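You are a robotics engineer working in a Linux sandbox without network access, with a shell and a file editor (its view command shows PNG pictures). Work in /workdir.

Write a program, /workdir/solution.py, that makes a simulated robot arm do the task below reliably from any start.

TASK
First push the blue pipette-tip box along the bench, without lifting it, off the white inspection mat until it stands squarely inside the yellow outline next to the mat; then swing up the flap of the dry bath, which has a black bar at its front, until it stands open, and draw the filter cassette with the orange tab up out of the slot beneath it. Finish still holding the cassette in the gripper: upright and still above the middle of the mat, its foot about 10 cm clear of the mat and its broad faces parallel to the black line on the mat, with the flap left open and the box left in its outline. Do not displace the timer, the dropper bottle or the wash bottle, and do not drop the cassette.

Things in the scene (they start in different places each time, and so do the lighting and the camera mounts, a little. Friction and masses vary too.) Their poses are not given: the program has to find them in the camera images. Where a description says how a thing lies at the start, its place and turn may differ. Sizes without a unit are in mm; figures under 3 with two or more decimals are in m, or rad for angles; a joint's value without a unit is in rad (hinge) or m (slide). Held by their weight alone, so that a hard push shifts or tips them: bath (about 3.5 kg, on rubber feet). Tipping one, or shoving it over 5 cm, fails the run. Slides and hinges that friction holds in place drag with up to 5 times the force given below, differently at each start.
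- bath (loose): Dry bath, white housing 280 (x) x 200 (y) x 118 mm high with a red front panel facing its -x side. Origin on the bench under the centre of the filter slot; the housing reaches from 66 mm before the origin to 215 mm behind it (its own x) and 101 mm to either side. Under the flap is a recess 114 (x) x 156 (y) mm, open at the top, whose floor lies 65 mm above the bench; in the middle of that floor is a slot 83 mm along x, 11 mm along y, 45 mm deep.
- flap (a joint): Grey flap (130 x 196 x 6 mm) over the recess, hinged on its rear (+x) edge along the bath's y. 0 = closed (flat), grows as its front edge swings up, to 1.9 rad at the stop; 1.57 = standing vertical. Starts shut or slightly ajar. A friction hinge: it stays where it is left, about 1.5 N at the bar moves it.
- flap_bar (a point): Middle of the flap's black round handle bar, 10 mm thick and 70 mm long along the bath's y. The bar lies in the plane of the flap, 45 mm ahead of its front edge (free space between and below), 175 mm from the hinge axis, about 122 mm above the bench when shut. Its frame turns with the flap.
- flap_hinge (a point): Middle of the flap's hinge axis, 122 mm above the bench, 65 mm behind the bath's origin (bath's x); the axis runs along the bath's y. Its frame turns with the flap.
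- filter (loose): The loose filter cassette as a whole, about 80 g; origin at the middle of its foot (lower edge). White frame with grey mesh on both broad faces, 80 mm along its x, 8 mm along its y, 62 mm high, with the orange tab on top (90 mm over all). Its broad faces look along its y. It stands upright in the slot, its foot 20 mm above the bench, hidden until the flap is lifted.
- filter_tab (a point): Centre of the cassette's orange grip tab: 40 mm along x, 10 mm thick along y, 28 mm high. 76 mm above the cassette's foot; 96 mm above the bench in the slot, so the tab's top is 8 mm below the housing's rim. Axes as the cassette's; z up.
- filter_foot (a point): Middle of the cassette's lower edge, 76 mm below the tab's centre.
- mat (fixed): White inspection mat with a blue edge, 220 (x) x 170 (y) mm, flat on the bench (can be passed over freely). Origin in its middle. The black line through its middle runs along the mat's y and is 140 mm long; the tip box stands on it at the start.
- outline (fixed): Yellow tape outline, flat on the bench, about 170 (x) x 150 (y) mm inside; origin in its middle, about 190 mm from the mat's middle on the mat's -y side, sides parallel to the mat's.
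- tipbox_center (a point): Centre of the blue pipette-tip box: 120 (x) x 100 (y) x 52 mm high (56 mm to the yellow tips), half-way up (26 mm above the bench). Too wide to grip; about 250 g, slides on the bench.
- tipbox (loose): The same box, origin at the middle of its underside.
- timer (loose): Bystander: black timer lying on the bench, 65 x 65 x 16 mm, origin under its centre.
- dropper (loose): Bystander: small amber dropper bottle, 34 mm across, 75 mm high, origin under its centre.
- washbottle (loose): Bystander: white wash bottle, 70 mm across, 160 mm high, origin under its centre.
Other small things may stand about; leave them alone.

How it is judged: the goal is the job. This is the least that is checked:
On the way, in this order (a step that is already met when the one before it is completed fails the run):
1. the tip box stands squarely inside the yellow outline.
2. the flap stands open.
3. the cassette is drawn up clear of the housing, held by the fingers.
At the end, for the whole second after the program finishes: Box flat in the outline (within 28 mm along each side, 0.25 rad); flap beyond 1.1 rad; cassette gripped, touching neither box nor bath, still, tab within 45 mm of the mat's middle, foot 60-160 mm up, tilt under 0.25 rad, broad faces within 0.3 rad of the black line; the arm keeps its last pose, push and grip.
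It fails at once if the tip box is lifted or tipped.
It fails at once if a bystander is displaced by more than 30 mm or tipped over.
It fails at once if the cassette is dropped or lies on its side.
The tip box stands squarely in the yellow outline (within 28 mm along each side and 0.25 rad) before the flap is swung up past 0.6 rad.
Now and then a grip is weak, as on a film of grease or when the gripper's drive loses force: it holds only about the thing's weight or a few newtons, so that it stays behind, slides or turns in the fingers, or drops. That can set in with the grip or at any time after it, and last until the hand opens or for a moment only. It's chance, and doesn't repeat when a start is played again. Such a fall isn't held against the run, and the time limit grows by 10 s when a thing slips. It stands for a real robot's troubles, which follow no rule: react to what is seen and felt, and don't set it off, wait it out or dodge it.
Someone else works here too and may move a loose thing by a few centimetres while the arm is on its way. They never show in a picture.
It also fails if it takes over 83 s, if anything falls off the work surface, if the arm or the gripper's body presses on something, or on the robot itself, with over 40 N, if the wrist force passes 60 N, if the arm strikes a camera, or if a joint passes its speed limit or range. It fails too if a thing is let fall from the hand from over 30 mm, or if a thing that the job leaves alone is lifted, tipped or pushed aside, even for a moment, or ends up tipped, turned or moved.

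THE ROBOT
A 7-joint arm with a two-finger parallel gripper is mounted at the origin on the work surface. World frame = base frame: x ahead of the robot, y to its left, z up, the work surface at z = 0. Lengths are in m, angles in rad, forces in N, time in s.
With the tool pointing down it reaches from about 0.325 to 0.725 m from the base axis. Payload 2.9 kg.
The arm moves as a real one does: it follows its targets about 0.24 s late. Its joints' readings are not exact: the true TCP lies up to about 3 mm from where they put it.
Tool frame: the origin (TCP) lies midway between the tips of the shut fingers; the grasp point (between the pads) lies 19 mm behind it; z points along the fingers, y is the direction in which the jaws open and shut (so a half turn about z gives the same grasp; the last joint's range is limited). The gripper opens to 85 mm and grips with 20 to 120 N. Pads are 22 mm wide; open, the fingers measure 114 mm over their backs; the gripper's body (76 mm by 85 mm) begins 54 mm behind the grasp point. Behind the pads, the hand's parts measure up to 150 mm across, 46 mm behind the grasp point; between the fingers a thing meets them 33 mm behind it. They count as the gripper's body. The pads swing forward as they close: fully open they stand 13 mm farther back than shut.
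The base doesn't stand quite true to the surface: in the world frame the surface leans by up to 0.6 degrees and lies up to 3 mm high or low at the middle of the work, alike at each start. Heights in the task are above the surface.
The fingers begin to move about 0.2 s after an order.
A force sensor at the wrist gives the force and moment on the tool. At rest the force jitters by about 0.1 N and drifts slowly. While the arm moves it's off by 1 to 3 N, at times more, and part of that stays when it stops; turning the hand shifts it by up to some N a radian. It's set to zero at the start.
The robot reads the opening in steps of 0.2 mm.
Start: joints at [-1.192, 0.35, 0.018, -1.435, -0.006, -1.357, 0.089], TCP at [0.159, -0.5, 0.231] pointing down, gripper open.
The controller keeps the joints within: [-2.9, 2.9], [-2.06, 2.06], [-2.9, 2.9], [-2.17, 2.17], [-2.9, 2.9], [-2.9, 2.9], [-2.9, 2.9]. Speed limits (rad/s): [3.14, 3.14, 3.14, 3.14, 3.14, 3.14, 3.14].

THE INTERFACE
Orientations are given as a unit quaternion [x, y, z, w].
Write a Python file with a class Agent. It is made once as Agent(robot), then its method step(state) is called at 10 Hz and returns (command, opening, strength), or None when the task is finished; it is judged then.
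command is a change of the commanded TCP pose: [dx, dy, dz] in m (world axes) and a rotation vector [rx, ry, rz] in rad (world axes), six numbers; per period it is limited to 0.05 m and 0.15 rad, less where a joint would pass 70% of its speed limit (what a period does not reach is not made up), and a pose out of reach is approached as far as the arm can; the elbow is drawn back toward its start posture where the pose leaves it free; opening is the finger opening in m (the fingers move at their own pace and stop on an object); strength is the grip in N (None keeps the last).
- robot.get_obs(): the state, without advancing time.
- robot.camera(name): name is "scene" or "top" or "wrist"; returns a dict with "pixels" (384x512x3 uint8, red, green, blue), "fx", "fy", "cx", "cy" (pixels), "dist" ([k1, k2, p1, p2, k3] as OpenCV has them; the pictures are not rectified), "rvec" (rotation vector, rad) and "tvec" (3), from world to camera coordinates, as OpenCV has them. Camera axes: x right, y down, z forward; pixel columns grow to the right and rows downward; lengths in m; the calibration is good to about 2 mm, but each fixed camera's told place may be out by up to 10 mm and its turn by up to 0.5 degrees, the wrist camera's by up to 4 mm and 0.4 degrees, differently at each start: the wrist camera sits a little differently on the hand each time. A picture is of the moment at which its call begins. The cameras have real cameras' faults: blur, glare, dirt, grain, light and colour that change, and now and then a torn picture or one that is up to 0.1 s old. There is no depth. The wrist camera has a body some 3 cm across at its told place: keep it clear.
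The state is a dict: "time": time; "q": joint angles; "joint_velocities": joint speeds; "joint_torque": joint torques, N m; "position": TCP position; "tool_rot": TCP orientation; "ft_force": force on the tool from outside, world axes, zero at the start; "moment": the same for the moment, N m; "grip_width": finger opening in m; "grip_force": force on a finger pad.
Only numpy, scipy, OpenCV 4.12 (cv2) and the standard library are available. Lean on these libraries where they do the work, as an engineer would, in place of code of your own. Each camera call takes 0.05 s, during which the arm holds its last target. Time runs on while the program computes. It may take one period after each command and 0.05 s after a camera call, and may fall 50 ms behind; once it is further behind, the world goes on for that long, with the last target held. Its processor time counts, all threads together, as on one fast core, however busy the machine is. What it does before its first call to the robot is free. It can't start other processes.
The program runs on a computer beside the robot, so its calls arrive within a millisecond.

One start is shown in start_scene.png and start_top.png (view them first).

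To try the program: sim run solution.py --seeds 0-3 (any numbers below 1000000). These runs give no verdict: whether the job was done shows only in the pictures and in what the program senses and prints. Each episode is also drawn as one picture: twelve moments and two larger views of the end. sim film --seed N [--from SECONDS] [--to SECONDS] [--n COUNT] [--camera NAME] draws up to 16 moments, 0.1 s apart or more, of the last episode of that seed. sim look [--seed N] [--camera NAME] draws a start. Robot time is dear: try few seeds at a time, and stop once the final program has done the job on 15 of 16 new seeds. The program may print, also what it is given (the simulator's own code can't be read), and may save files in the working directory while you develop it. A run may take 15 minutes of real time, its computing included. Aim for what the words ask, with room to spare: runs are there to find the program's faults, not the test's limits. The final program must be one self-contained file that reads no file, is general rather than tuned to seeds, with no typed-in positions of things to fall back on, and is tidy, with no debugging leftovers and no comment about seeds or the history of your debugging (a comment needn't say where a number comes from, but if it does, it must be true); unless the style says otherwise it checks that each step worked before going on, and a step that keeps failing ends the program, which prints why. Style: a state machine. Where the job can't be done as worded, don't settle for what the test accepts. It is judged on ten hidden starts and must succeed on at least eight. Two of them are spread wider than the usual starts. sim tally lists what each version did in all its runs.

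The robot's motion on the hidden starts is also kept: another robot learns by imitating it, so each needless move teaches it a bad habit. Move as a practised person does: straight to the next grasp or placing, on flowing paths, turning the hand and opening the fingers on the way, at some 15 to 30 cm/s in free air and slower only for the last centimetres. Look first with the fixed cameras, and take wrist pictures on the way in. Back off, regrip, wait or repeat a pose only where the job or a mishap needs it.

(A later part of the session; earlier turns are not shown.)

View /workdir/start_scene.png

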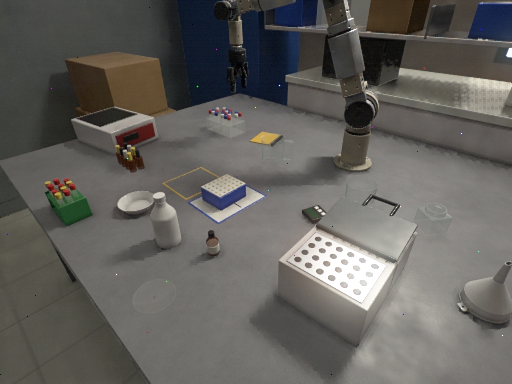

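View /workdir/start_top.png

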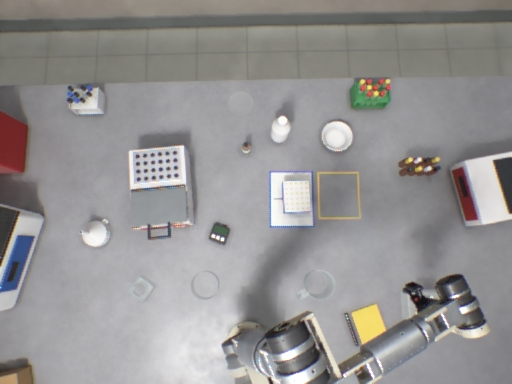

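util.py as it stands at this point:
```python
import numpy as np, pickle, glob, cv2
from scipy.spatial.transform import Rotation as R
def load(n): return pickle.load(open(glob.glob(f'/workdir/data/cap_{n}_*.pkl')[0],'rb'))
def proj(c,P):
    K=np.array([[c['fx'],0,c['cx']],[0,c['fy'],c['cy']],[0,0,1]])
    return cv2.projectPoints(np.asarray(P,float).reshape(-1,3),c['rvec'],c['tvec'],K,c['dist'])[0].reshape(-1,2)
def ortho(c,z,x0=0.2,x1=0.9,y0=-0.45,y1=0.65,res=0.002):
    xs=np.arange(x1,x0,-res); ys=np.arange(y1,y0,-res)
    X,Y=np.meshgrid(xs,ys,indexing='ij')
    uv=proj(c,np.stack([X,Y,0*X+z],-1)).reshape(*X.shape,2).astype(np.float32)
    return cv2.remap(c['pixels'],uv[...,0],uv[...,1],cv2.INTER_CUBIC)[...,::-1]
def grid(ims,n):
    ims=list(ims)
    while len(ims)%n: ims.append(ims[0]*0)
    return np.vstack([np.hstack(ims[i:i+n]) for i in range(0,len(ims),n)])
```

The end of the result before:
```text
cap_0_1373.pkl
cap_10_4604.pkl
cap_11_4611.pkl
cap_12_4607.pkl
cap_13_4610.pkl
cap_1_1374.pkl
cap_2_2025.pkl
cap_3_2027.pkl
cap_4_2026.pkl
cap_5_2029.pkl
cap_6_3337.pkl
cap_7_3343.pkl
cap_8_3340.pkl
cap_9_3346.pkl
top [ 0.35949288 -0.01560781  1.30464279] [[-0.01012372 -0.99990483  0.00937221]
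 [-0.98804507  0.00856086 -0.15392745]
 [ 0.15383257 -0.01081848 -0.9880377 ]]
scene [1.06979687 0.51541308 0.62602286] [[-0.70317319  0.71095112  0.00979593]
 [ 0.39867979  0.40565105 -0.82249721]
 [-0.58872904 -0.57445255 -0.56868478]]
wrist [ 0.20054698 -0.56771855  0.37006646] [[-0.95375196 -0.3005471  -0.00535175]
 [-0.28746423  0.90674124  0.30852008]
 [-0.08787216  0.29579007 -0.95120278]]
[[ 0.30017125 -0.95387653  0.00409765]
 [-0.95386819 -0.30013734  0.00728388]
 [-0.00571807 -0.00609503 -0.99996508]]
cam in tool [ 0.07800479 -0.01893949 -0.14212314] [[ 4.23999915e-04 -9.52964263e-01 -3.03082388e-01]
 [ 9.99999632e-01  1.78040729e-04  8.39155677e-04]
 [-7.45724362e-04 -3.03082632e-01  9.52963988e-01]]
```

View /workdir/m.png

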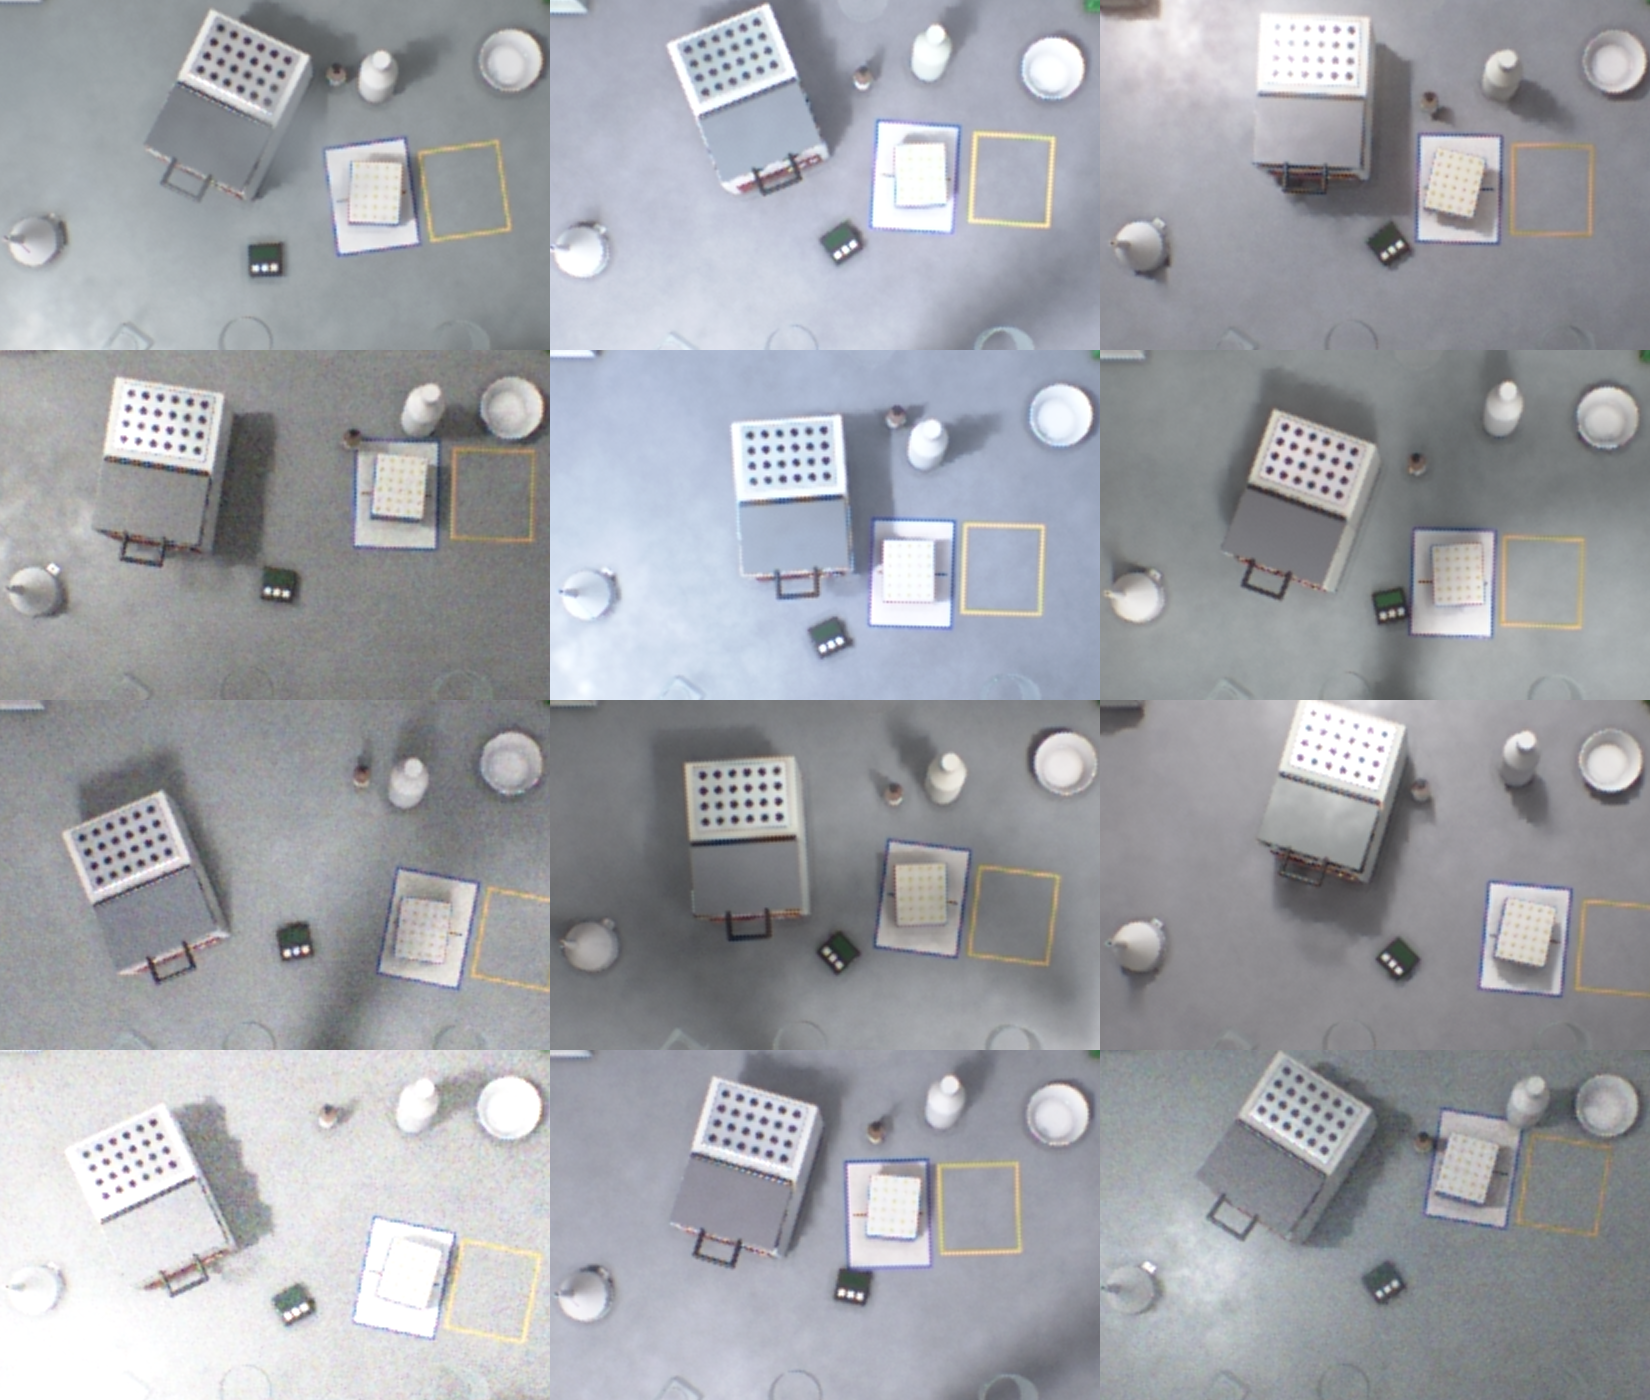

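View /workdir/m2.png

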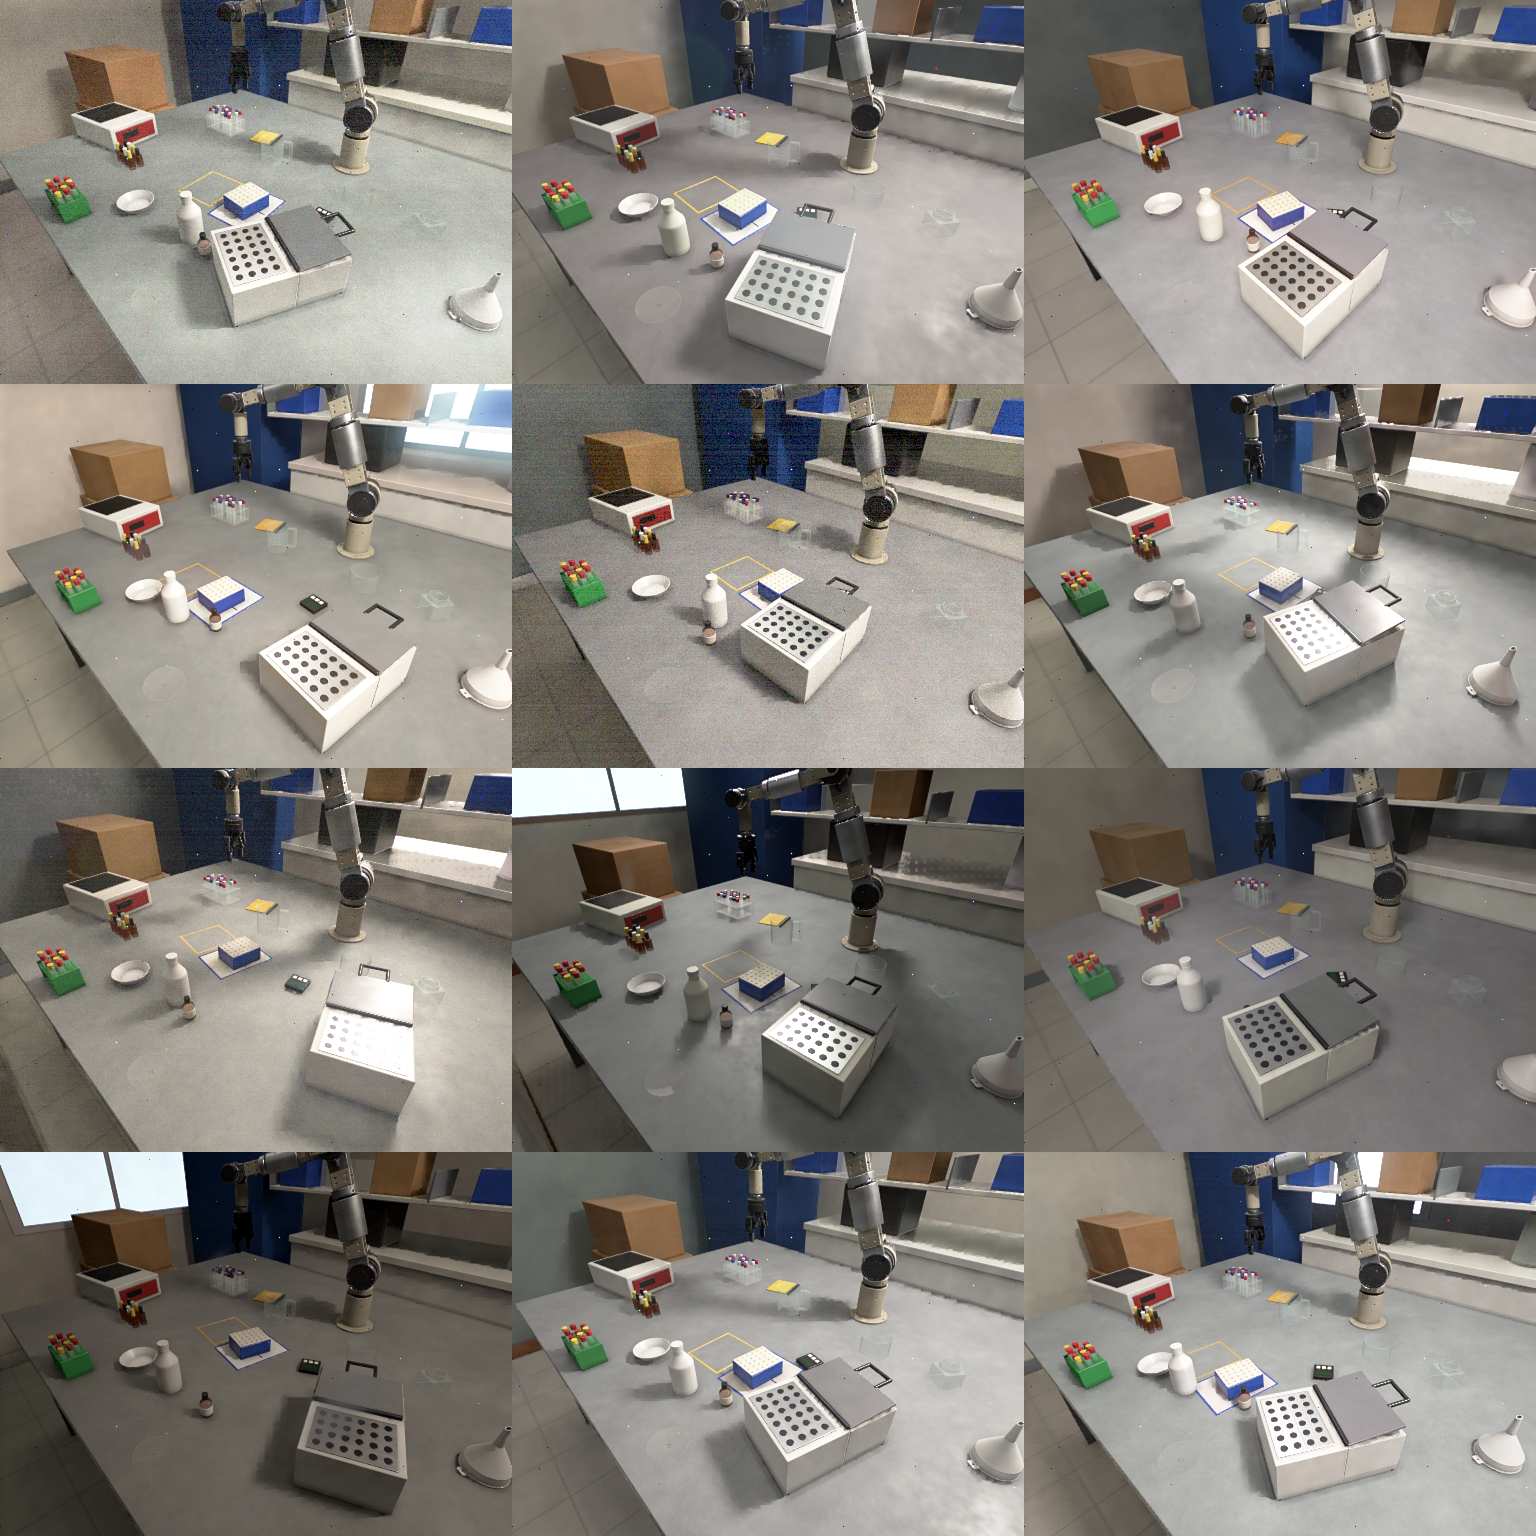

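```bash
cd /workdir; cat > ex1.py <<'E'
import numpy as np, pickle
from scipy.spatial.transform import Rotation as R
def ori(az,lean=0,laz=0):
    r=R.from_euler('z',az)*R.from_euler('x',np.pi)
    return R.from_rotvec(-lean*np.array([-np.sin(laz),np.cos(laz),0]))*r
class Agent:
    def __init__(s, robot):
        s.r=robot; s.g=None; s.log=[]; s.pics=[]; s.op=0.085
    def move(s,p,r,T,hold=6,pics=False):
        p=np.array(p); p0=s.p.copy(); r0=s.R; rv=(r*r0.inv()).as_rotvec(); n=int(T*10)
        for i in range(1,n+1):
            u=i/n; u=u*u*(3-2*u)
            pn=p0+(p-p0)*u; rn=R.from_rotvec(rv*u)*r0
            c=np.r_[pn-s.p,(rn*s.R.inv()).as_rotvec()]; s.p=pn; s.R=rn
            if pics and i%3==0: s.pic('mv')
            yield c
        for i in range(hold): yield np.zeros(6)
    def pic(s,tag,cams=('wrist',)):
        for c in cams: s.pics.append((tag,c,s.r.get_obs(),s.r.camera(c)))
    def run(s):
        s.op=0.06
        yield from s.move([0.508,-0.05,0.16],ori(-1.57),2.5,pics=True); s.pic('box',('wrist','top','scene'))
        yield from s.move([0.508,-0.02,0.09],ori(-1.57),1); s.pic('box2')
        s.op=0.035
        yield from s.move([0.508,-0.02,0.25],ori(-1.57),1,0)
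        yield from s.move([0.505,0.261,0.25],ori(-1.57-0.51),2,pics=True); s.pic('bar',('wrist','top','scene'))
        yield from s.move([0.505,0.261,0.19],ori(-1.57-0.51),1); s.pic('bar2')
        s.op=0.0
        yield from s.move([0.60,0.21,0.25],ori(-0.51,0.31,-0.51),2); s.pic('flap')
        yield from s.move([0.68,0.16,0.22],ori(-0.51,0.31,-0.51),1); s.pic('holes')
        yield from s.move([0.45,0.29,0.22],ori(-0.51,0.,-0.51),1.5); s.pic('front')
        s.op=0.085
        yield from s.move([0.48,0.0,0.25],ori(0.7,0.4,-1.0),2.5); s.pic('x',('wrist','top','scene'))
    def step(s, st):
        if s.g is None:
            s.p=st['position'].copy(); s.R=R.from_quat(st['tool_rot']); s.g=s.run()
        c=next(s.g,None)
        s.log.append((st,c,s.p.copy(),s.R.as_quat(),s.op))
        if c is None:
            pickle.dump((s.log,s.pics),open('/workdir/data/ex1.pkl','wb')); return None
        return c,s.op,20
E
sim run ex1.py --seeds 0; python3 -c "
from util import *
log,pics=pickle.load(open('data/ex1.pkl','rb'))
print([(p[0],p[1]) for p in pics])
cv2.imwrite('m.png',grid([p[3]['pixels'][...,::-1] for p in pics if p[0]!='mv'],3))
cv2.imwrite('m2.png',grid([p[3]['pixels'][...,::-1] for p in pics if p[0]=='mv'],3))
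np.set_printoptions(precision=4,suppress=True,linewidth=200)
for st,c,p,q,op in log[:48]: print(round(st['time'],3),p,st['position'],st['ft_force'],st['grip_width'])
"
```

View /workdir/m.png

View /workdir/m2.png

```text
seed 0: ran (22.0 s)
  peaks (forces smoothed over 0.04 s; joint_speed as a share of its limit): {'wrist_N': 1.22, 'joint_speed': 0.35}
seed 0 drawn, picture: /workdir/pics/film_15_0.png
1 run
[('mv', 'wrist'), ('mv', 'wrist'), ('mv', 'wrist'), ('mv', 'wrist'), ('mv', 'wrist'), ('mv', 'wrist'), ('mv', 'wrist'), ('mv', 'wrist'), ('box', 'wrist'), ('box', 'top'), ('box', 'scene'), ('box2', 'wrist'), ('mv', 'wrist'), ('mv', 'wrist'), ('mv', 'wrist'), ('mv', 'wrist'), ('mv', 'wrist'), ('mv', 'wrist'), ('bar', 'wrist'), ('bar', 'top'), ('bar', 'scene'), ('bar2', 'wrist'), ('flap', 'wrist'), ('holes', 'wrist'), ('front', 'wrist'), ('x', 'wrist'), ('x', 'top'), ('x', 'scene')]
0.0 [ 0.1613 -0.4959  0.228 ] [ 0.1596 -0.498   0.2283] [0. 0. 0.] 0.08537399999999999
0.1 [ 0.166  -0.4898  0.227 ] [ 0.1598 -0.4979  0.2283] [ 0.2245  0.0556 -0.0398] 0.08537399999999999
0.2 [ 0.1735 -0.4802  0.2256] [ 0.16   -0.4978  0.2289] [-0.5527  0.2612 -0.1783] 0.08537399999999999
0.35 [ 0.1835 -0.4672  0.2236] [ 0.1631 -0.4954  0.2306] [-0.096   0.4059  0.4441] 0.066216
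0.45 [ 0.1959 -0.4514  0.2212] [ 0.1666 -0.4907  0.2298] [-0.0388 -0.2129  0.3825] 0.060078
0.55 [ 0.2102 -0.4329  0.2184] [ 0.1732 -0.4825  0.2286] [-0.318   0.0654 -0.901 ] 0.060078
0.7 [ 0.2263 -0.4123  0.2152] [ 0.1866 -0.466   0.2264] [-0.3778 -0.0235  0.0406] 0.060078
0.8 [ 0.2438 -0.3897  0.2118] [ 0.1947 -0.4542  0.2246] [-1.0483 -0.1814 -0.5717] 0.060078
0.9 [ 0.2626 -0.3656  0.2081] [ 0.2067 -0.4389  0.2223] [-0.8003 -0.8474 -0.3821] 0.060078
1.05 [ 0.2823 -0.3403  0.2042] [ 0.2297 -0.4114  0.2184] [0.6754 0.5956 0.1721] 0.060078
1.15 [ 0.3026 -0.3141  0.2003] [ 0.2436 -0.3937  0.2158] [ 0.7319  0.0888 -0.0637] 0.060078
1.25 [ 0.3234 -0.2874  0.1962] [ 0.2569 -0.3749  0.2126] [-0.55    0.0314 -0.0483] 0.060078
1.4 [ 0.3443 -0.2605  0.1921] [ 0.2835 -0.3418  0.2077] [ 0.1355  1.3639 -0.5908] 0.060078
1.5 [ 0.365  -0.2339  0.188 ] [ 0.3021 -0.3192  0.2045] [ 0.7657  1.0953 -0.0785] 0.060078
1.6 [ 0.3854 -0.2077  0.184 ] [ 0.3195 -0.297   0.201 ] [0.2881 0.974  0.3818] 0.060078
1.75 [ 0.4051 -0.1824  0.1802] [ 0.3462 -0.2626  0.1956] [ 0.4708  0.7502 -0.5131] 0.060078
1.85 [ 0.4238 -0.1583  0.1765] [ 0.3631 -0.2406  0.1935] [ 0.931  -0.3071 -0.8109] 0.060078
1.95 [ 0.4414 -0.1357  0.1731] [ 0.3801 -0.2191  0.1916] [ 1.7526 -0.121  -0.4238] 0.060078
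2.1 [ 0.4574 -0.115   0.1699] [ 0.403  -0.1842  0.1844] [-0.0521  0.4296  0.2862] 0.060078
2.2 [ 0.4718 -0.0966  0.1671] [ 0.4183 -0.1628  0.1814] [-0.6837 -0.2619  0.0861] 0.060078
2.3 [ 0.4841 -0.0807  0.1647] [ 0.4335 -0.143   0.1785] [0.3881 0.9941 0.6334] 0.060078
2.45 [ 0.4942 -0.0678  0.1627] [ 0.4544 -0.1151  0.1744] [ 0.5434  1.4468 -0.4585] 0.060078
2.55 [ 0.5017 -0.0581  0.1612] [ 0.4656 -0.1009  0.1722] [ 0.3037  0.0518 -0.1334] 0.060078
2.65 [ 0.5064 -0.0521  0.1603] [ 0.4766 -0.0872  0.1701] [ 0.8692 -0.0292 -0.0063] 0.060078
2.8 [ 0.508 -0.05   0.16 ] [ 0.4905 -0.0687  0.1675] [ 0.9703  0.8806 -1.0361] 0.060078
2.9 [ 0.508 -0.05   0.16 ] [ 0.4973 -0.0614  0.1662] [ 0.9585 -0.3743  0.1255] 0.060078
3.0 [ 0.508 -0.05   0.16 ] [ 0.5023 -0.0552  0.1648] [ 0.3759 -0.0914 -0.0161] 0.060078
3.1 [ 0.508 -0.05   0.16 ] [ 0.5049 -0.0534  0.1639] [ 0.9574  0.4569 -0.1132] 0.060078
3.2 [ 0.508 -0.05   0.16 ] [ 0.5062 -0.0534  0.1635] [ 0.4917 -0.1829 -0.2271] 0.060078
3.3 [ 0.508 -0.05   0.16 ] [ 0.5069 -0.0541  0.1634] [ 0.5703 -0.0626 -0.1988] 0.060078
3.4 [ 0.508 -0.05   0.16 ] [ 0.5071 -0.0543  0.1632] [ 0.3599 -0.0611 -0.0359] 0.060078
3.5 [ 0.508  -0.0492  0.158 ] [ 0.5071 -0.0549  0.1631] [ 0.4994  0.2528 -0.2267] 0.060078
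3.75 [ 0.508  -0.0469  0.1527] [ 0.5068 -0.0562  0.163 ] [ 0.4328 -0.1064 -0.2892] 0.060078
3.85 [ 0.508  -0.0435  0.1449] [ 0.5067 -0.0541  0.1624] [ 0.8059 -0.1067  0.0715] 0.060078
3.95 [ 0.508  -0.0394  0.1354] [ 0.5075 -0.0519  0.161 ] [ 0.2212  0.2675 -0.1947] 0.060078
4.05 [ 0.508 -0.035  0.125] [ 0.5099 -0.0495  0.1576] [ 0.9826 -0.0648  0.6253] 0.060078
4.15 [ 0.508  -0.0306  0.1146] [ 0.5092 -0.0462  0.1501] [ 0.7326 -0.579  -0.1301] 0.060078
4.25 [ 0.508  -0.0265  0.1051] [ 0.5087 -0.0421  0.141 ] [ 0.624  -0.7221  0.475 ] 0.060078
4.35 [ 0.508  -0.0231  0.0973] [ 0.5084 -0.0372  0.1312] [ 0.5988 -0.2779 -0.7265] 0.060078
4.45 [ 0.508  -0.0208  0.092 ] [ 0.5081 -0.0335  0.1214] [ 0.9191  0.4503 -0.6789] 0.060078
4.55 [ 0.508 -0.02   0.09 ] [ 0.5078 -0.0302  0.1122] [ 1.0772  0.6609 -0.7285] 0.060078
4.65 [ 0.508 -0.02   0.09 ] [ 0.5076 -0.027   0.1045] [ 0.8515  0.1196 -0.5556] 0.060078
4.75 [ 0.508 -0.02   0.09 ] [ 0.5075 -0.0247  0.0991] [ 0.3348 -0.3603 -0.0029] 0.060078
4.85 [ 0.508 -0.02   0.09 ] [ 0.5075 -0.0235  0.096 ] [ 0.6089 -0.2076 -0.3755] 0.060078
4.95 [ 0.508 -0.02   0.09 ] [ 0.5075 -0.0229  0.0944] [ 0.6265  0.1769 -0.2254] 0.060078
5.05 [ 0.508 -0.02   0.09 ] [ 0.5074 -0.0227  0.0937] [ 0.4805 -0.0296 -0.1439] 0.060078
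5.15 [ 0.508 -0.02   0.09 ] [ 0.5071 -0.0225  0.0931] [ 0.1781 -0.1107 -0.3254] 0.060078
5.25 [ 0.508  -0.02    0.0945] [ 0.5066 -0.0225  0.0927] [ 0.4593 -0.3999  0.0725] 0.060078
```

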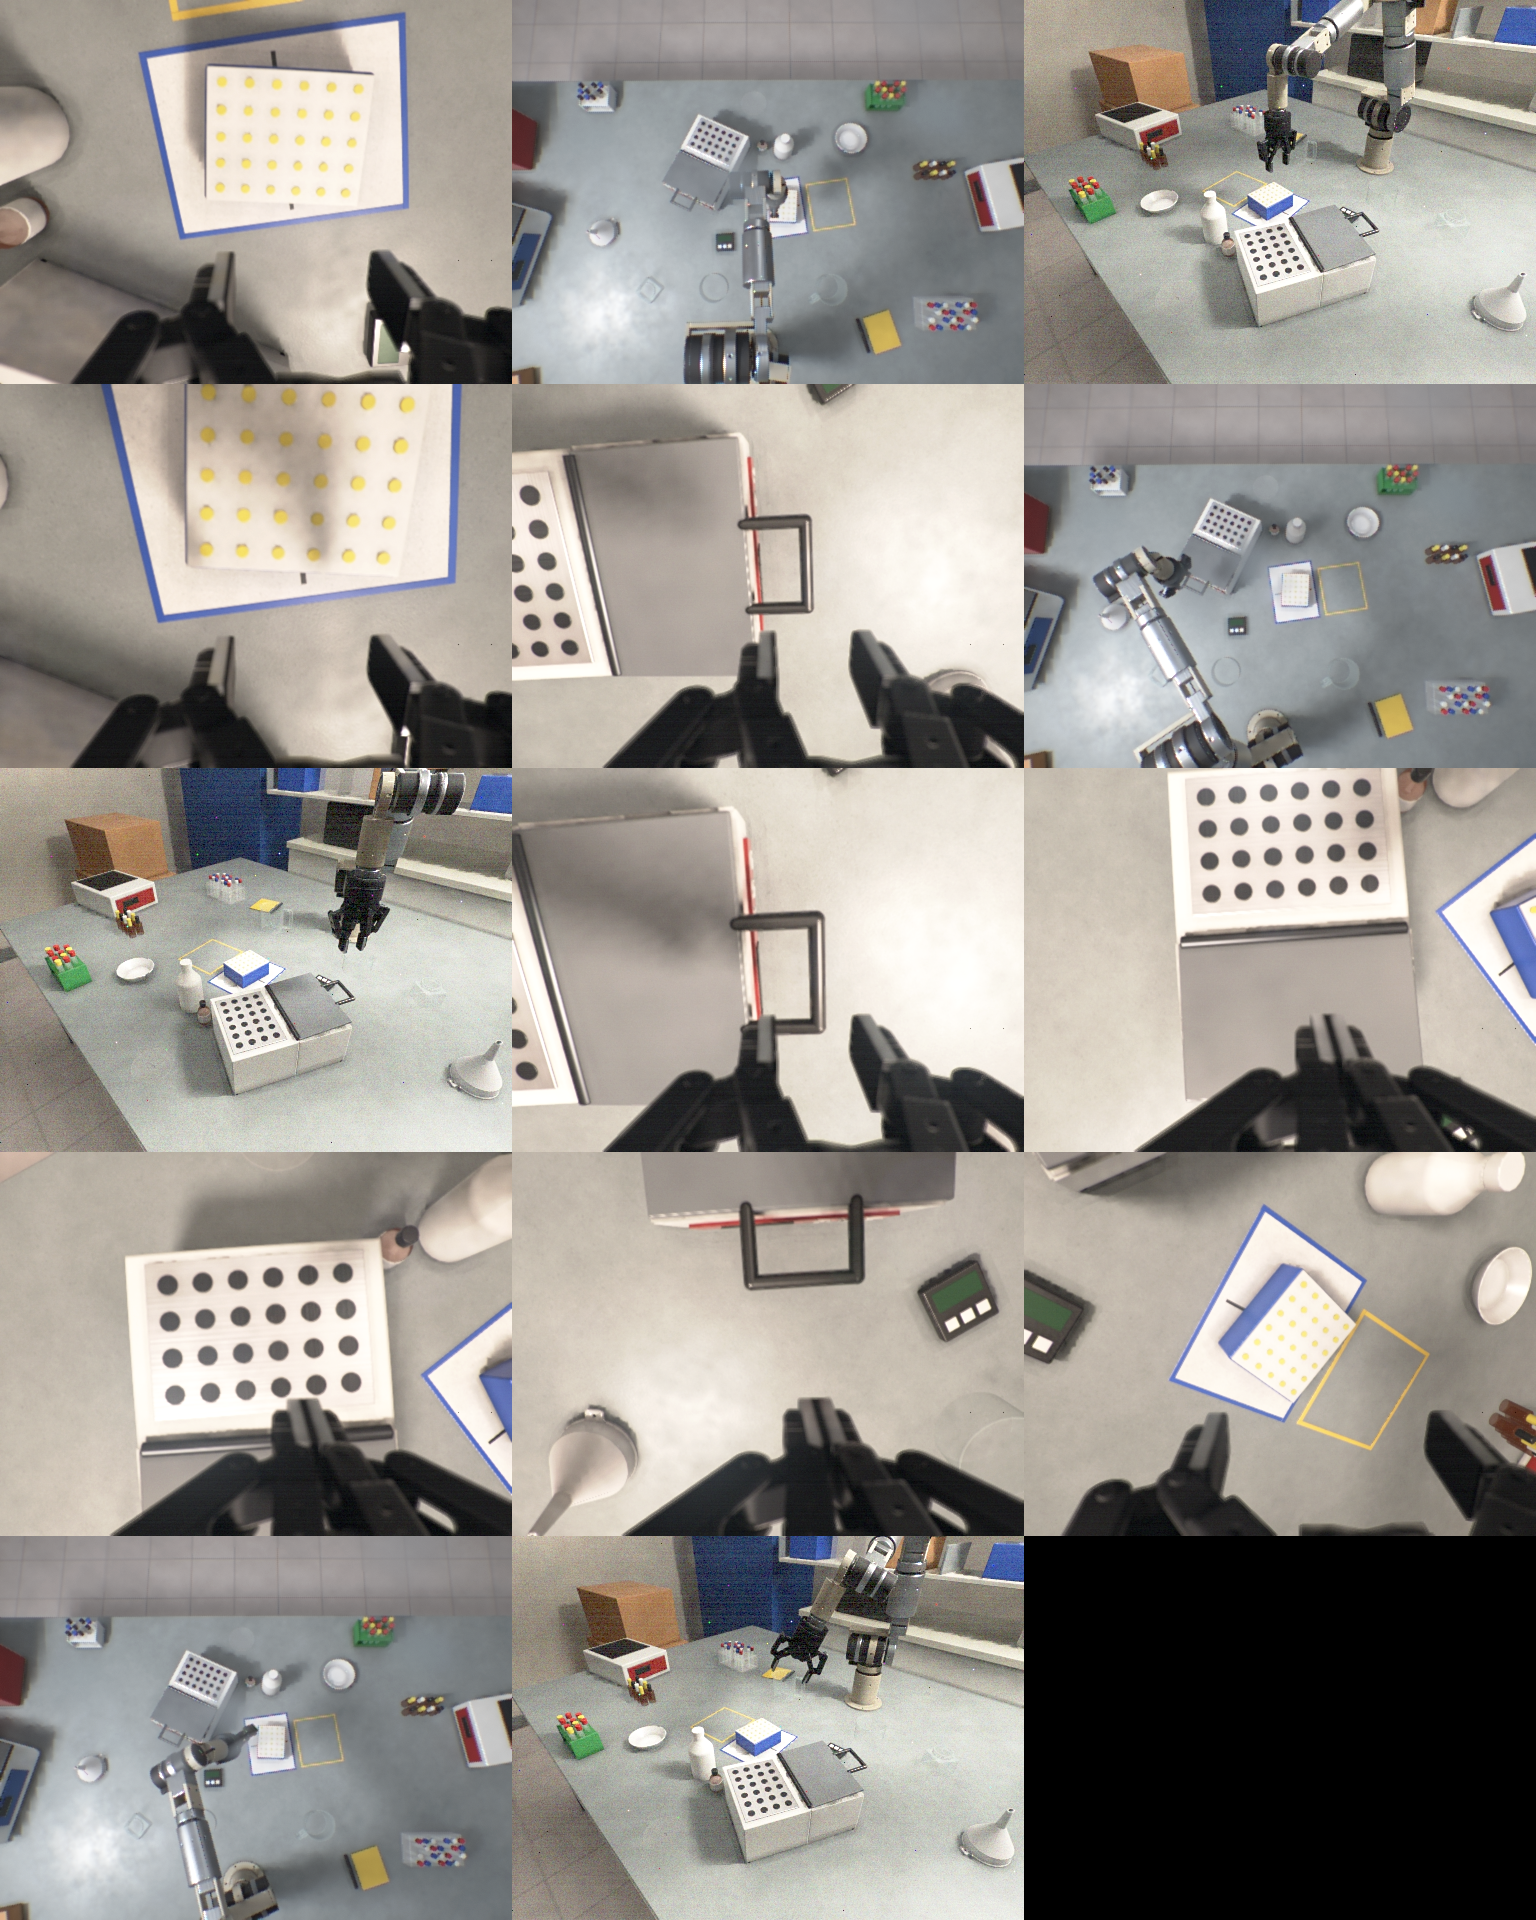

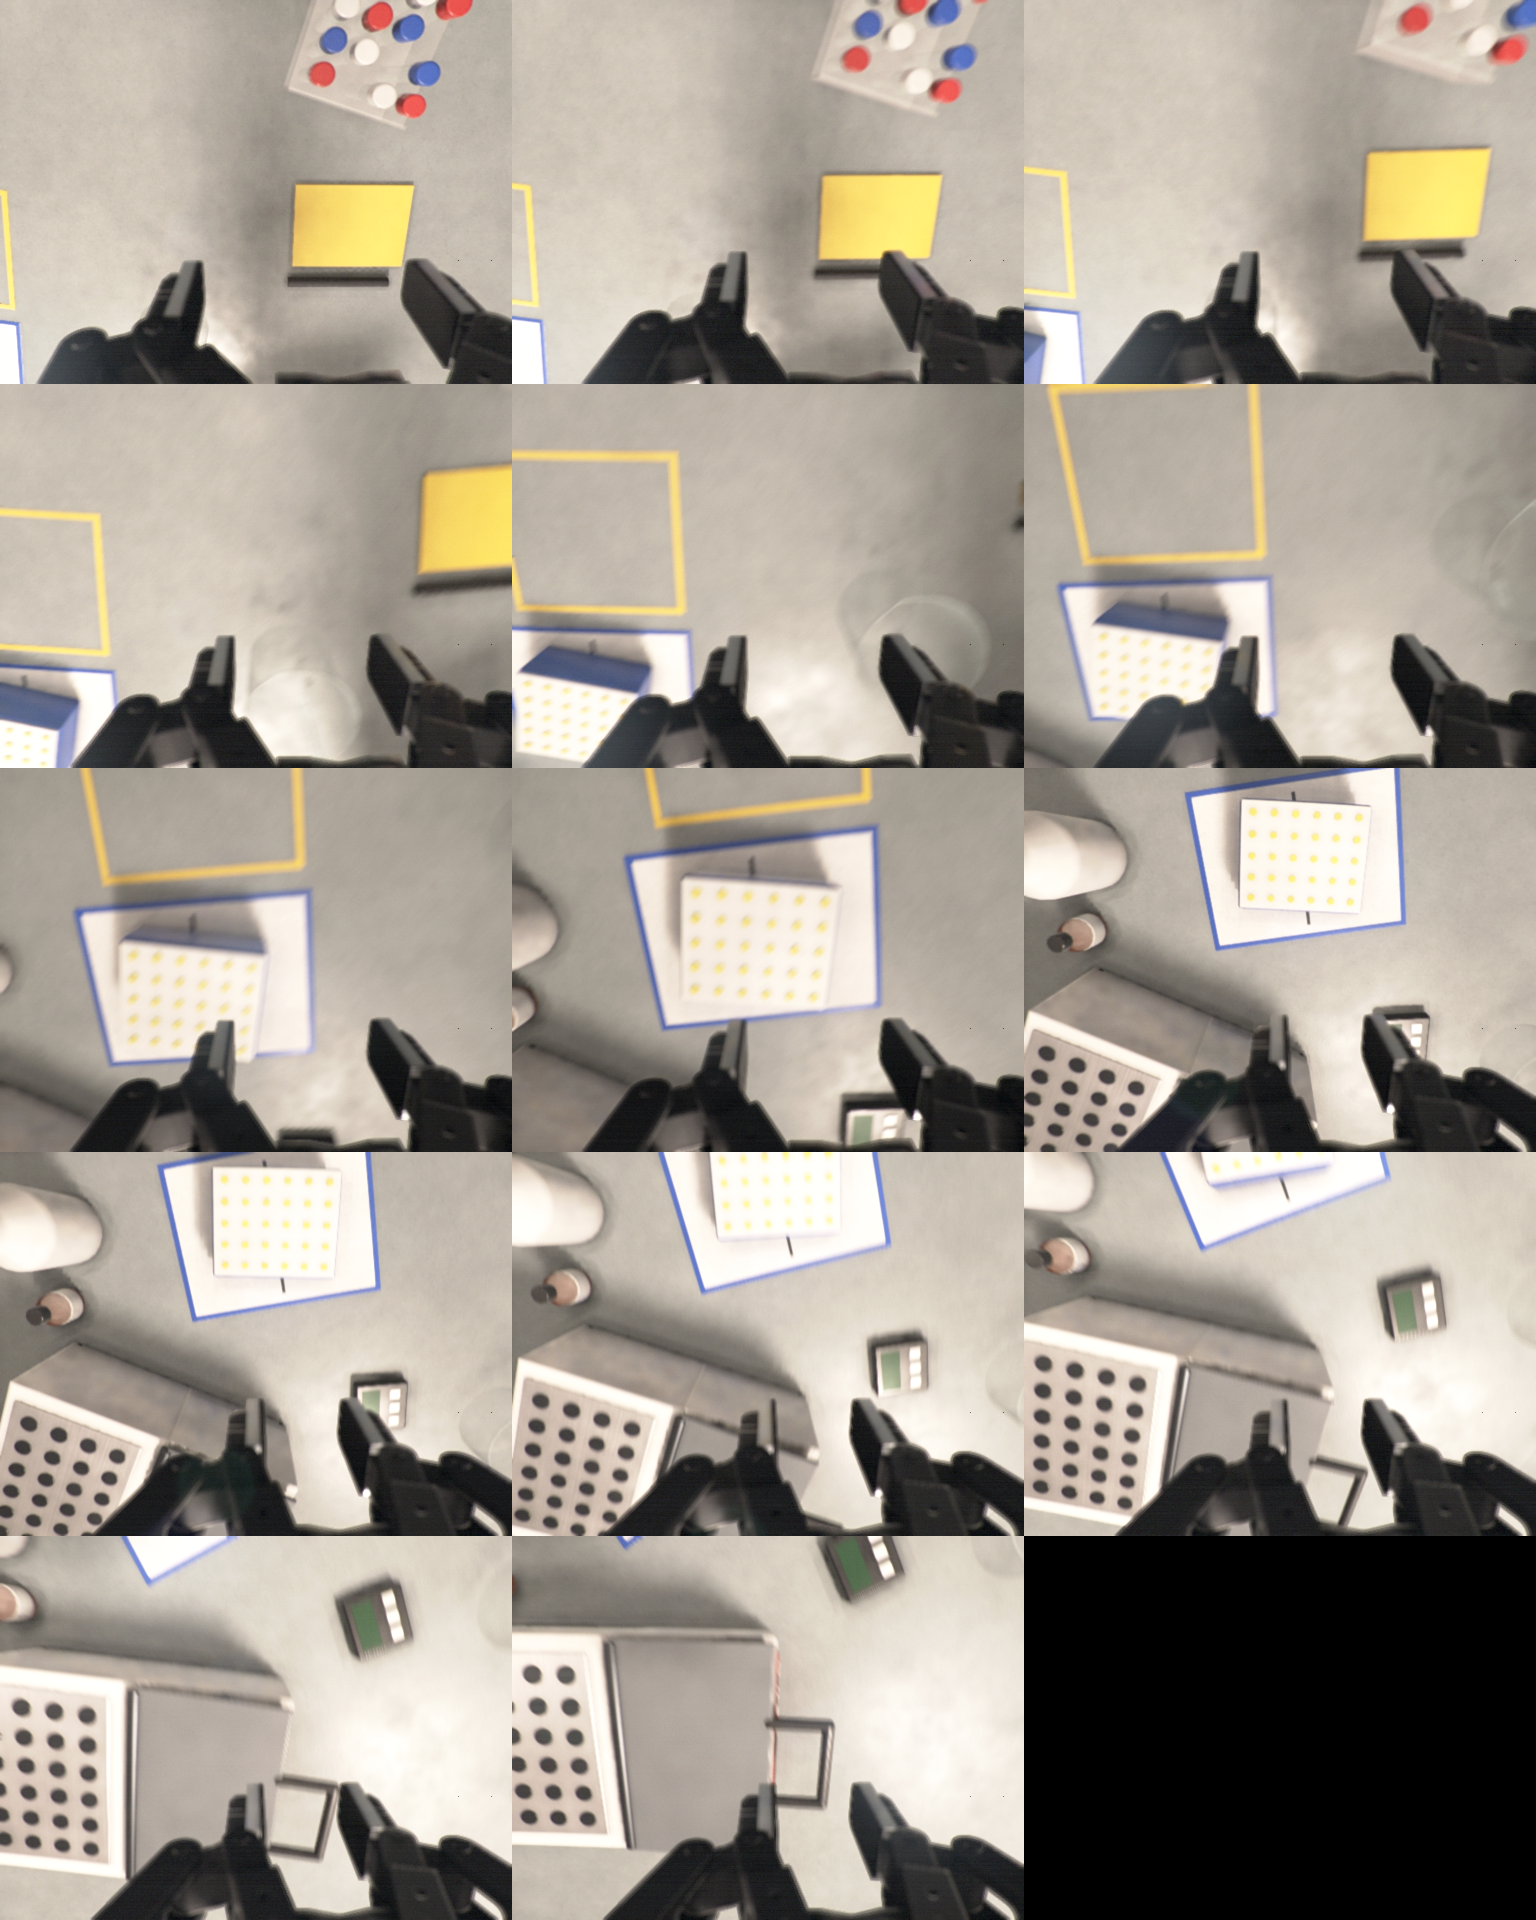

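```bash
cd /workdir; cat > kin.py <<'E'
from util import *
from scipy.optimize import least_squares
np.set_printoptions(precision=4,suppress=True,linewidth=200)
log,pics=pickle.load(open('data/ex1.pkl','rb'))
Q=np.array([l[0]['q'] for l in log]);P=np.array([l[0]['position'] for l in log]);O=R.from_quat([l[0]['tool_rot'] for l in log])
print(Q.min(0),Q.max(0))
import itertools
ax=np.eye(3)
def frames(Q,s):
    Rs=[R.identity(len(Q))]
    for i in range(7):
        Rs.append(Rs[-1]*R.from_rotvec(np.outer(Q[:,i]*s[i],ax[2 if i%2==0 else 1])))
    return Rs
best=[]
for s in itertools.product([1,-1],repeat=7):
    d=frames(Q,s)[-1].inv()*O
    best.append(((d*d.mean().inv()).magnitude().max(),s,d.mean().as_rotvec()))
best.sort(key=lambda b:b[0]); print(best[:3])
Rs=frames(Q,best[0][1])
A=np.concatenate([r.as_matrix() for r in Rs],2).reshape(-1,24)
x=np.linalg.lstsq(A,P.ravel(),rcond=1e-6)[0]; print(x.reshape(8,3),np.abs(A@x-P.ravel()).max())
for l in log[::6]: print(round(l[0]['time'],2),l[0]['q'],(l[0]['position']-l[2])*1e3,(R.from_quat(l[0]['tool_rot'])*R.from_quat(l[3]).inv()).as_rotvec(),l[0]['ft_force'],l[0]['grip_width'])
E
python3 kin.py
cat > meas.py <<'E'
from util import *
np.set_printoptions(precision=4,suppress=True,linewidth=200)
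log,pics=pickle.load(open('data/ex1.pkl','rb'))
W={p[0]:p[3] for p in pics if p[1]=='wrist'}
def plane(c,uv,z):
    K=np.array([[c['fx'],0,c['cx']],[0,c['fy'],c['cy']],[0,0,1]])
    n=cv2.undistortPoints(np.array(uv,float).reshape(-1,1,2),K,c['dist']).reshape(-1,2)
    Rm=R.from_rotvec(c['rvec']).as_matrix();o=-Rm.T@c['tvec'];d=np.c_[n,np.ones(len(n))]@Rm
    return o+d*((z-o[2])/d[:,2])[:,None]
def view(c,org,yaw,z,hx,hy,res=0.0005):
    X,Y=np.meshgrid(np.arange(hx[1],hx[0],-res),np.arange(hy,-hy,-res),indexing='ij')
    P=np.stack([org[0]+X*np.cos(yaw)-Y*np.sin(yaw),org[1]+X*np.sin(yaw)+Y*np.cos(yaw),z+0*X],-1)
    uv=proj(c,P).reshape(*X.shape,2).astype(np.float32)
    im=np.ascontiguousarray(cv2.remap(c['pixels'],uv[...,0],uv[...,1],cv2.INTER_CUBIC)[...,::-1])
    for x in np.arange(-.2,.3,.05): cv2.line(im,(0,int((hx[1]-x)/res)),(2000,int((hx[1]-x)/res)),(0,255,0),1)
    for y in np.arange(-.2,.3,.05): cv2.line(im,(int((hy-y)/res),0),(int((hy-y)/res),2000),(0,255,0),1)
    return im
if __name__=='__main__':
  for k,z in [('flap',.12),('holes',.12)]:
    g=W[k]['pixels'].mean(2); m=(g<110).astype(np.uint8)
    n,lab,stt,cen=cv2.connectedComponentsWithStats(m)
    ok=(stt[:,4]>150)&(stt[:,4]<450)&(abs(stt[:,2]-stt[:,3])<4)
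    p=plane(W[k],cen[ok],z)[:,:2]; r=cv2.minAreaRect(p.astype(np.float32)*1000); print(k,ok.sum(),r,np.sqrt(stt[ok,4].mean()/np.pi))
  for k in ['box','box2']:
    f=W[k]['pixels'].astype(float); m=((f[...,0]+f[...,1])/2-f[...,2]>70).astype(np.uint8)
    n,lab,stt,cen=cv2.connectedComponentsWithStats(m)
    ok=(stt[:,4]>30)&(stt[:,4]<350)&(abs(stt[:,2]-stt[:,3])<4)
    p=plane(W[k],cen[ok],.056)[:,:2]; print(k,ok.sum(),cv2.minAreaRect(p.astype(np.float32)*1000))
E
python3 meas.py
```

```text
[-1.1963  0.1342 -0.0832 -1.7942 -0.4168 -1.4636 -0.2215] [ 0.5956  0.6075  0.2379 -1.1396 -0.001  -1.0132  2.6629]
[(np.float64(5.906260065013657e-16), (1, 1, 1, -1, 1, -1, 1), array([0.    , 0.    , 3.1416])), (np.float64(0.32512357588877244), (1, 1, -1, -1, 1, -1, 1), array([0.0966, 0.0289, 2.9665])), (np.float64(0.34723404825491067), (1, -1, -1, 1, -1, 1, 1), array([-0.05  ,  0.0745,  2.8967]))]
[[ 0.     -0.      0.1139]
 [-0.      0.0328  0.1139]
 [-0.      0.0328  0.2119]
 [-0.     -0.0285  0.2119]
 [ 0.     -0.0285  0.1927]
 [-0.     -0.0263  0.1927]
 [ 0.     -0.0263  0.1564]
 [-0.     -0.      0.1564]] 8.881784197001252e-16
0.0 [-1.1963  0.3498  0.0222 -1.4413 -0.001  -1.3557  0.0907] [-1.6275 -2.0929  0.319 ] [ 0.     -0.      0.0014] [0. 0. 0.] 0.08537399999999999
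0.7 [-1.1167  0.2985  0.0188 -1.5172 -0.0051 -1.3255  0.1892] [-39.6532 -53.7113  11.1892] [-0.006   0.0027  0.0374] [-0.3778 -0.0235  0.0406] 0.060078
1.4 [-0.835   0.1709  0.0667 -1.7293 -0.0145 -1.241   0.6167] [-60.7545 -81.2184  15.6423] [-0.0056  0.0032  0.0458] [ 0.1355  1.3639 -0.5908] 0.060078
2.1 [-0.4878  0.1716  0.1882 -1.7934 -0.0415 -1.1823  1.196 ] [-54.4229 -69.1483  14.4611] [-0.0063  0.005   0.0434] [-0.0521  0.4296  0.2862] 0.060078
2.8 [-0.2348  0.2952  0.2379 -1.683  -0.0818 -1.1745  1.5761] [-17.4844 -18.7224   7.4908] [-0.0068  0.0021  0.0188] [ 0.9703  0.8806 -1.0361] 0.060078
3.4 [-0.1734  0.338   0.2056 -1.6355 -0.0824 -1.182   1.6211] [-0.8816 -4.3211  3.2051] [-0.0086  0.0058  0.0015] [ 0.3599 -0.0611 -0.0359] 0.060078
4.15 [-0.1245  0.3572  0.1614 -1.6444 -0.0677 -1.1481  1.6216] [  1.2045 -15.6355  35.4289] [-0.0056  0.0028  0.0032] [ 0.7326 -0.579  -0.1301] 0.060078
4.75 [-0.0552  0.4141  0.1265 -1.7103 -0.065  -1.0278  1.6613] [-0.5086 -4.6775  9.0545] [-0.0052  0.0064  0.0034] [ 0.3348 -0.3603 -0.0029] 0.060078
5.4 [-0.0256  0.4259  0.0943 -1.714  -0.0521 -1.0132  1.6555] [ -2.0678  -2.4376 -14.4599] [-0.0058  0.0088  0.0027] [ 0.4161  0.1957 -0.3425] 0.060078
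6.0 [-0.016   0.3561  0.0814 -1.6095 -0.0362 -1.188   1.6414] [ -0.1172  -2.4061 -70.1258] [-0.0058  0.0103  0.0027] [1.4991 0.6813 0.5959] 0.034968
6.65 [-0.0046  0.2957  0.0786 -1.4577 -0.0284 -1.397   1.6509] [ -0.2854 -27.0048  -0.1705] [-0.0054  0.0077  0.0479] [ 0.9178 -0.1991 -0.0732] 0.034968
7.35 [ 0.1382  0.2931  0.0863 -1.445  -0.0279 -1.4068  1.9423] [ -0.0435 -61.7689   5.7841] [-0.0029  0.0018  0.1082] [ 1.4632 -0.1764  0.5682] 0.034968
8.05 [ 0.3472  0.35    0.1146 -1.3636 -0.0346 -1.4313  2.3892] [ -1.7632 -48.2648   6.7222] [0.0041 0.003  0.0975] [ 0.6362  0.211  -0.7381] 0.034968
8.7 [ 0.4614  0.4177  0.1262 -1.2706 -0.0467 -1.46    2.6431] [-2.3506 -6.1662  5.3295] [0.002  0.0056 0.0191] [ 1.0313 -0.714   0.1245] 0.034968
9.45 [ 0.4743  0.4311  0.1159 -1.2574 -0.0481 -1.4636  2.6629] [-0.145  -3.0706  9.3426] [-0.0039  0.0068  0.0023] [ 1.0975 -0.4827  0.1047] 0.034968
10.05 [ 0.4846  0.4442  0.0992 -1.3097 -0.0407 -1.3972  2.6587] [-0.2383 -2.195  29.5969] [-0.002   0.0076  0.0029] [ 0.9883  0.2749 -0.2187] 0.034968
10.65 [ 0.4946  0.4628  0.083  -1.3662 -0.0354 -1.3219  2.655 ] [-0.5641 -2.3309  4.2531] [-0.0019  0.008   0.0029] [ 1.2808 -0.6462  0.1928] 0.034968
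11.3 [ 0.4987  0.4661  0.077  -1.3673 -0.0331 -1.3192  2.6357] [-10.5917   2.8479  -4.1788] [ 0.0306  0.0194 -0.1416] [ 0.7758 -0.5835  0.0734] 0.021762
11.9 [ 0.4794  0.4855  0.1217 -1.314  -0.1473 -1.3676  2.2817] [-25.3388   9.7143 -13.5357] [ 0.0719  0.0319 -0.362 ] [ 1.1259 -0.5264 -0.209 ] 0.0
12.5 [ 0.4439  0.4833  0.1753 -1.2954 -0.3093 -1.3475  1.6522] [-22.0222   8.2677 -15.6511] [ 0.0543  0.0342 -0.3103] [-0.6549  1.257  -0.6906] 0.0
13.1 [ 0.4123  0.4546  0.1844 -1.3158 -0.3703 -1.2713  1.2067] [-3.3956 -1.7283 -3.7558] [-0.0035  0.0148 -0.0335] [-0.6299  0.4843 -0.5879] 0.0
13.75 [ 0.442   0.4478  0.1397 -1.3167 -0.3594 -1.2545  1.161 ] [-10.2804   1.7906   4.7722] [-0.0121  0.0014  0.0022] [-1.2133 -0.1616 -0.7271] 0.0
14.35 [ 0.4054  0.5174  0.109  -1.2411 -0.3422 -1.2344  1.0907] [-35.9855  21.2513  16.5645] [-0.0086 -0.002   0.0034] [-0.71    0.055  -0.4991] 0.0
14.95 [ 0.3494  0.6018  0.0943 -1.1469 -0.3286 -1.224   1.0166] [-2.1385 -1.3235  3.5598] [-0.0079 -0.0015  0.0008] [-0.9732 -0.0831 -0.5031] 0.0
15.6 [ 0.3638  0.6073  0.0726 -1.1401 -0.3105 -1.2226  1.0085] [ 37.8002 -21.6782   2.3656] [-0.0305 -0.0468  0.0019] [ 0.7264 -0.4877  0.4905] 0.0
16.2 [ 0.4524  0.4915  0.0732 -1.2831 -0.2052 -1.2805  1.0755] [ 73.9679 -44.3027   3.435 ] [-0.0564 -0.0902 -0.0001] [-0.954  -0.8159 -1.1624] 0.0
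16.8 [ 0.5694  0.378   0.0986 -1.4185 -0.0688 -1.3392  1.1766] [16.8481 -9.3022  3.1567] [-0.0193 -0.0251  0.0099] [-1.0162  0.5298  0.0413] 0.0
17.4 [ 0.5915  0.3639  0.0899 -1.4356 -0.0404 -1.3472  1.192 ] [-0.6997 -0.9511  2.7571] [-0.0061 -0.002  -0.0029] [-1.0506 -0.1751 -0.0432] 0.0
18.05 [ 0.5869  0.3559  0.0752 -1.4454 -0.054  -1.3603  1.0969] [-5.5352 36.4329 -0.9929] [ 0.0488 -0.0032 -0.1456] [-1.4368  0.0804  0.2064] 0.058032
18.65 [ 0.5308  0.3062  0.0524 -1.5161 -0.153  -1.3743  0.7215] [-6.6481 56.9189 -3.1385] [ 0.0823 -0.0093 -0.2285] [-1.8387  0.1374 -1.0709] 0.085002
19.25 [ 0.4649  0.2209  0.0022 -1.6456 -0.2946 -1.3052  0.2367] [-6.1934 49.6577 -2.2105] [ 0.0748 -0.0093 -0.2016] [-3.2423 -1.2073 -0.0612] 0.085002
19.85 [ 0.4048  0.1473 -0.0576 -1.7551 -0.3951 -1.1895 -0.1364] [-3.1439 11.5787  1.4886] [ 0.0259 -0.0066 -0.0721] [-1.9401 -2.2916 -1.0174] 0.085002
20.45 [ 0.4045  0.1342 -0.0813 -1.7772 -0.4168 -1.1554 -0.2206] [-0.8145 -2.9942  3.0074] [-0.0012 -0.0066  0.002 ] [-1.5763 -1.6257 -0.2256] 0.085002
flap 21 ((720.594482421875, 150.32508850097656), (133.5213165283203, 82.67533874511719), 64.7774887084961) 8.030918128476165
holes 19 ((721.9044189453125, 149.46832275390625), (133.28085327148438, 83.17323303222656), 64.73173522949219) 8.959972317252598
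box 30 ((502.84417724609375, -93.39330291748047), (75.76122283935547, 94.76331329345703), 87.2977066040039)
box2 30 ((502.1571044921875, -93.59970092773438), (75.93431854248047, 94.77067565917969), 87.21969604492188)
```

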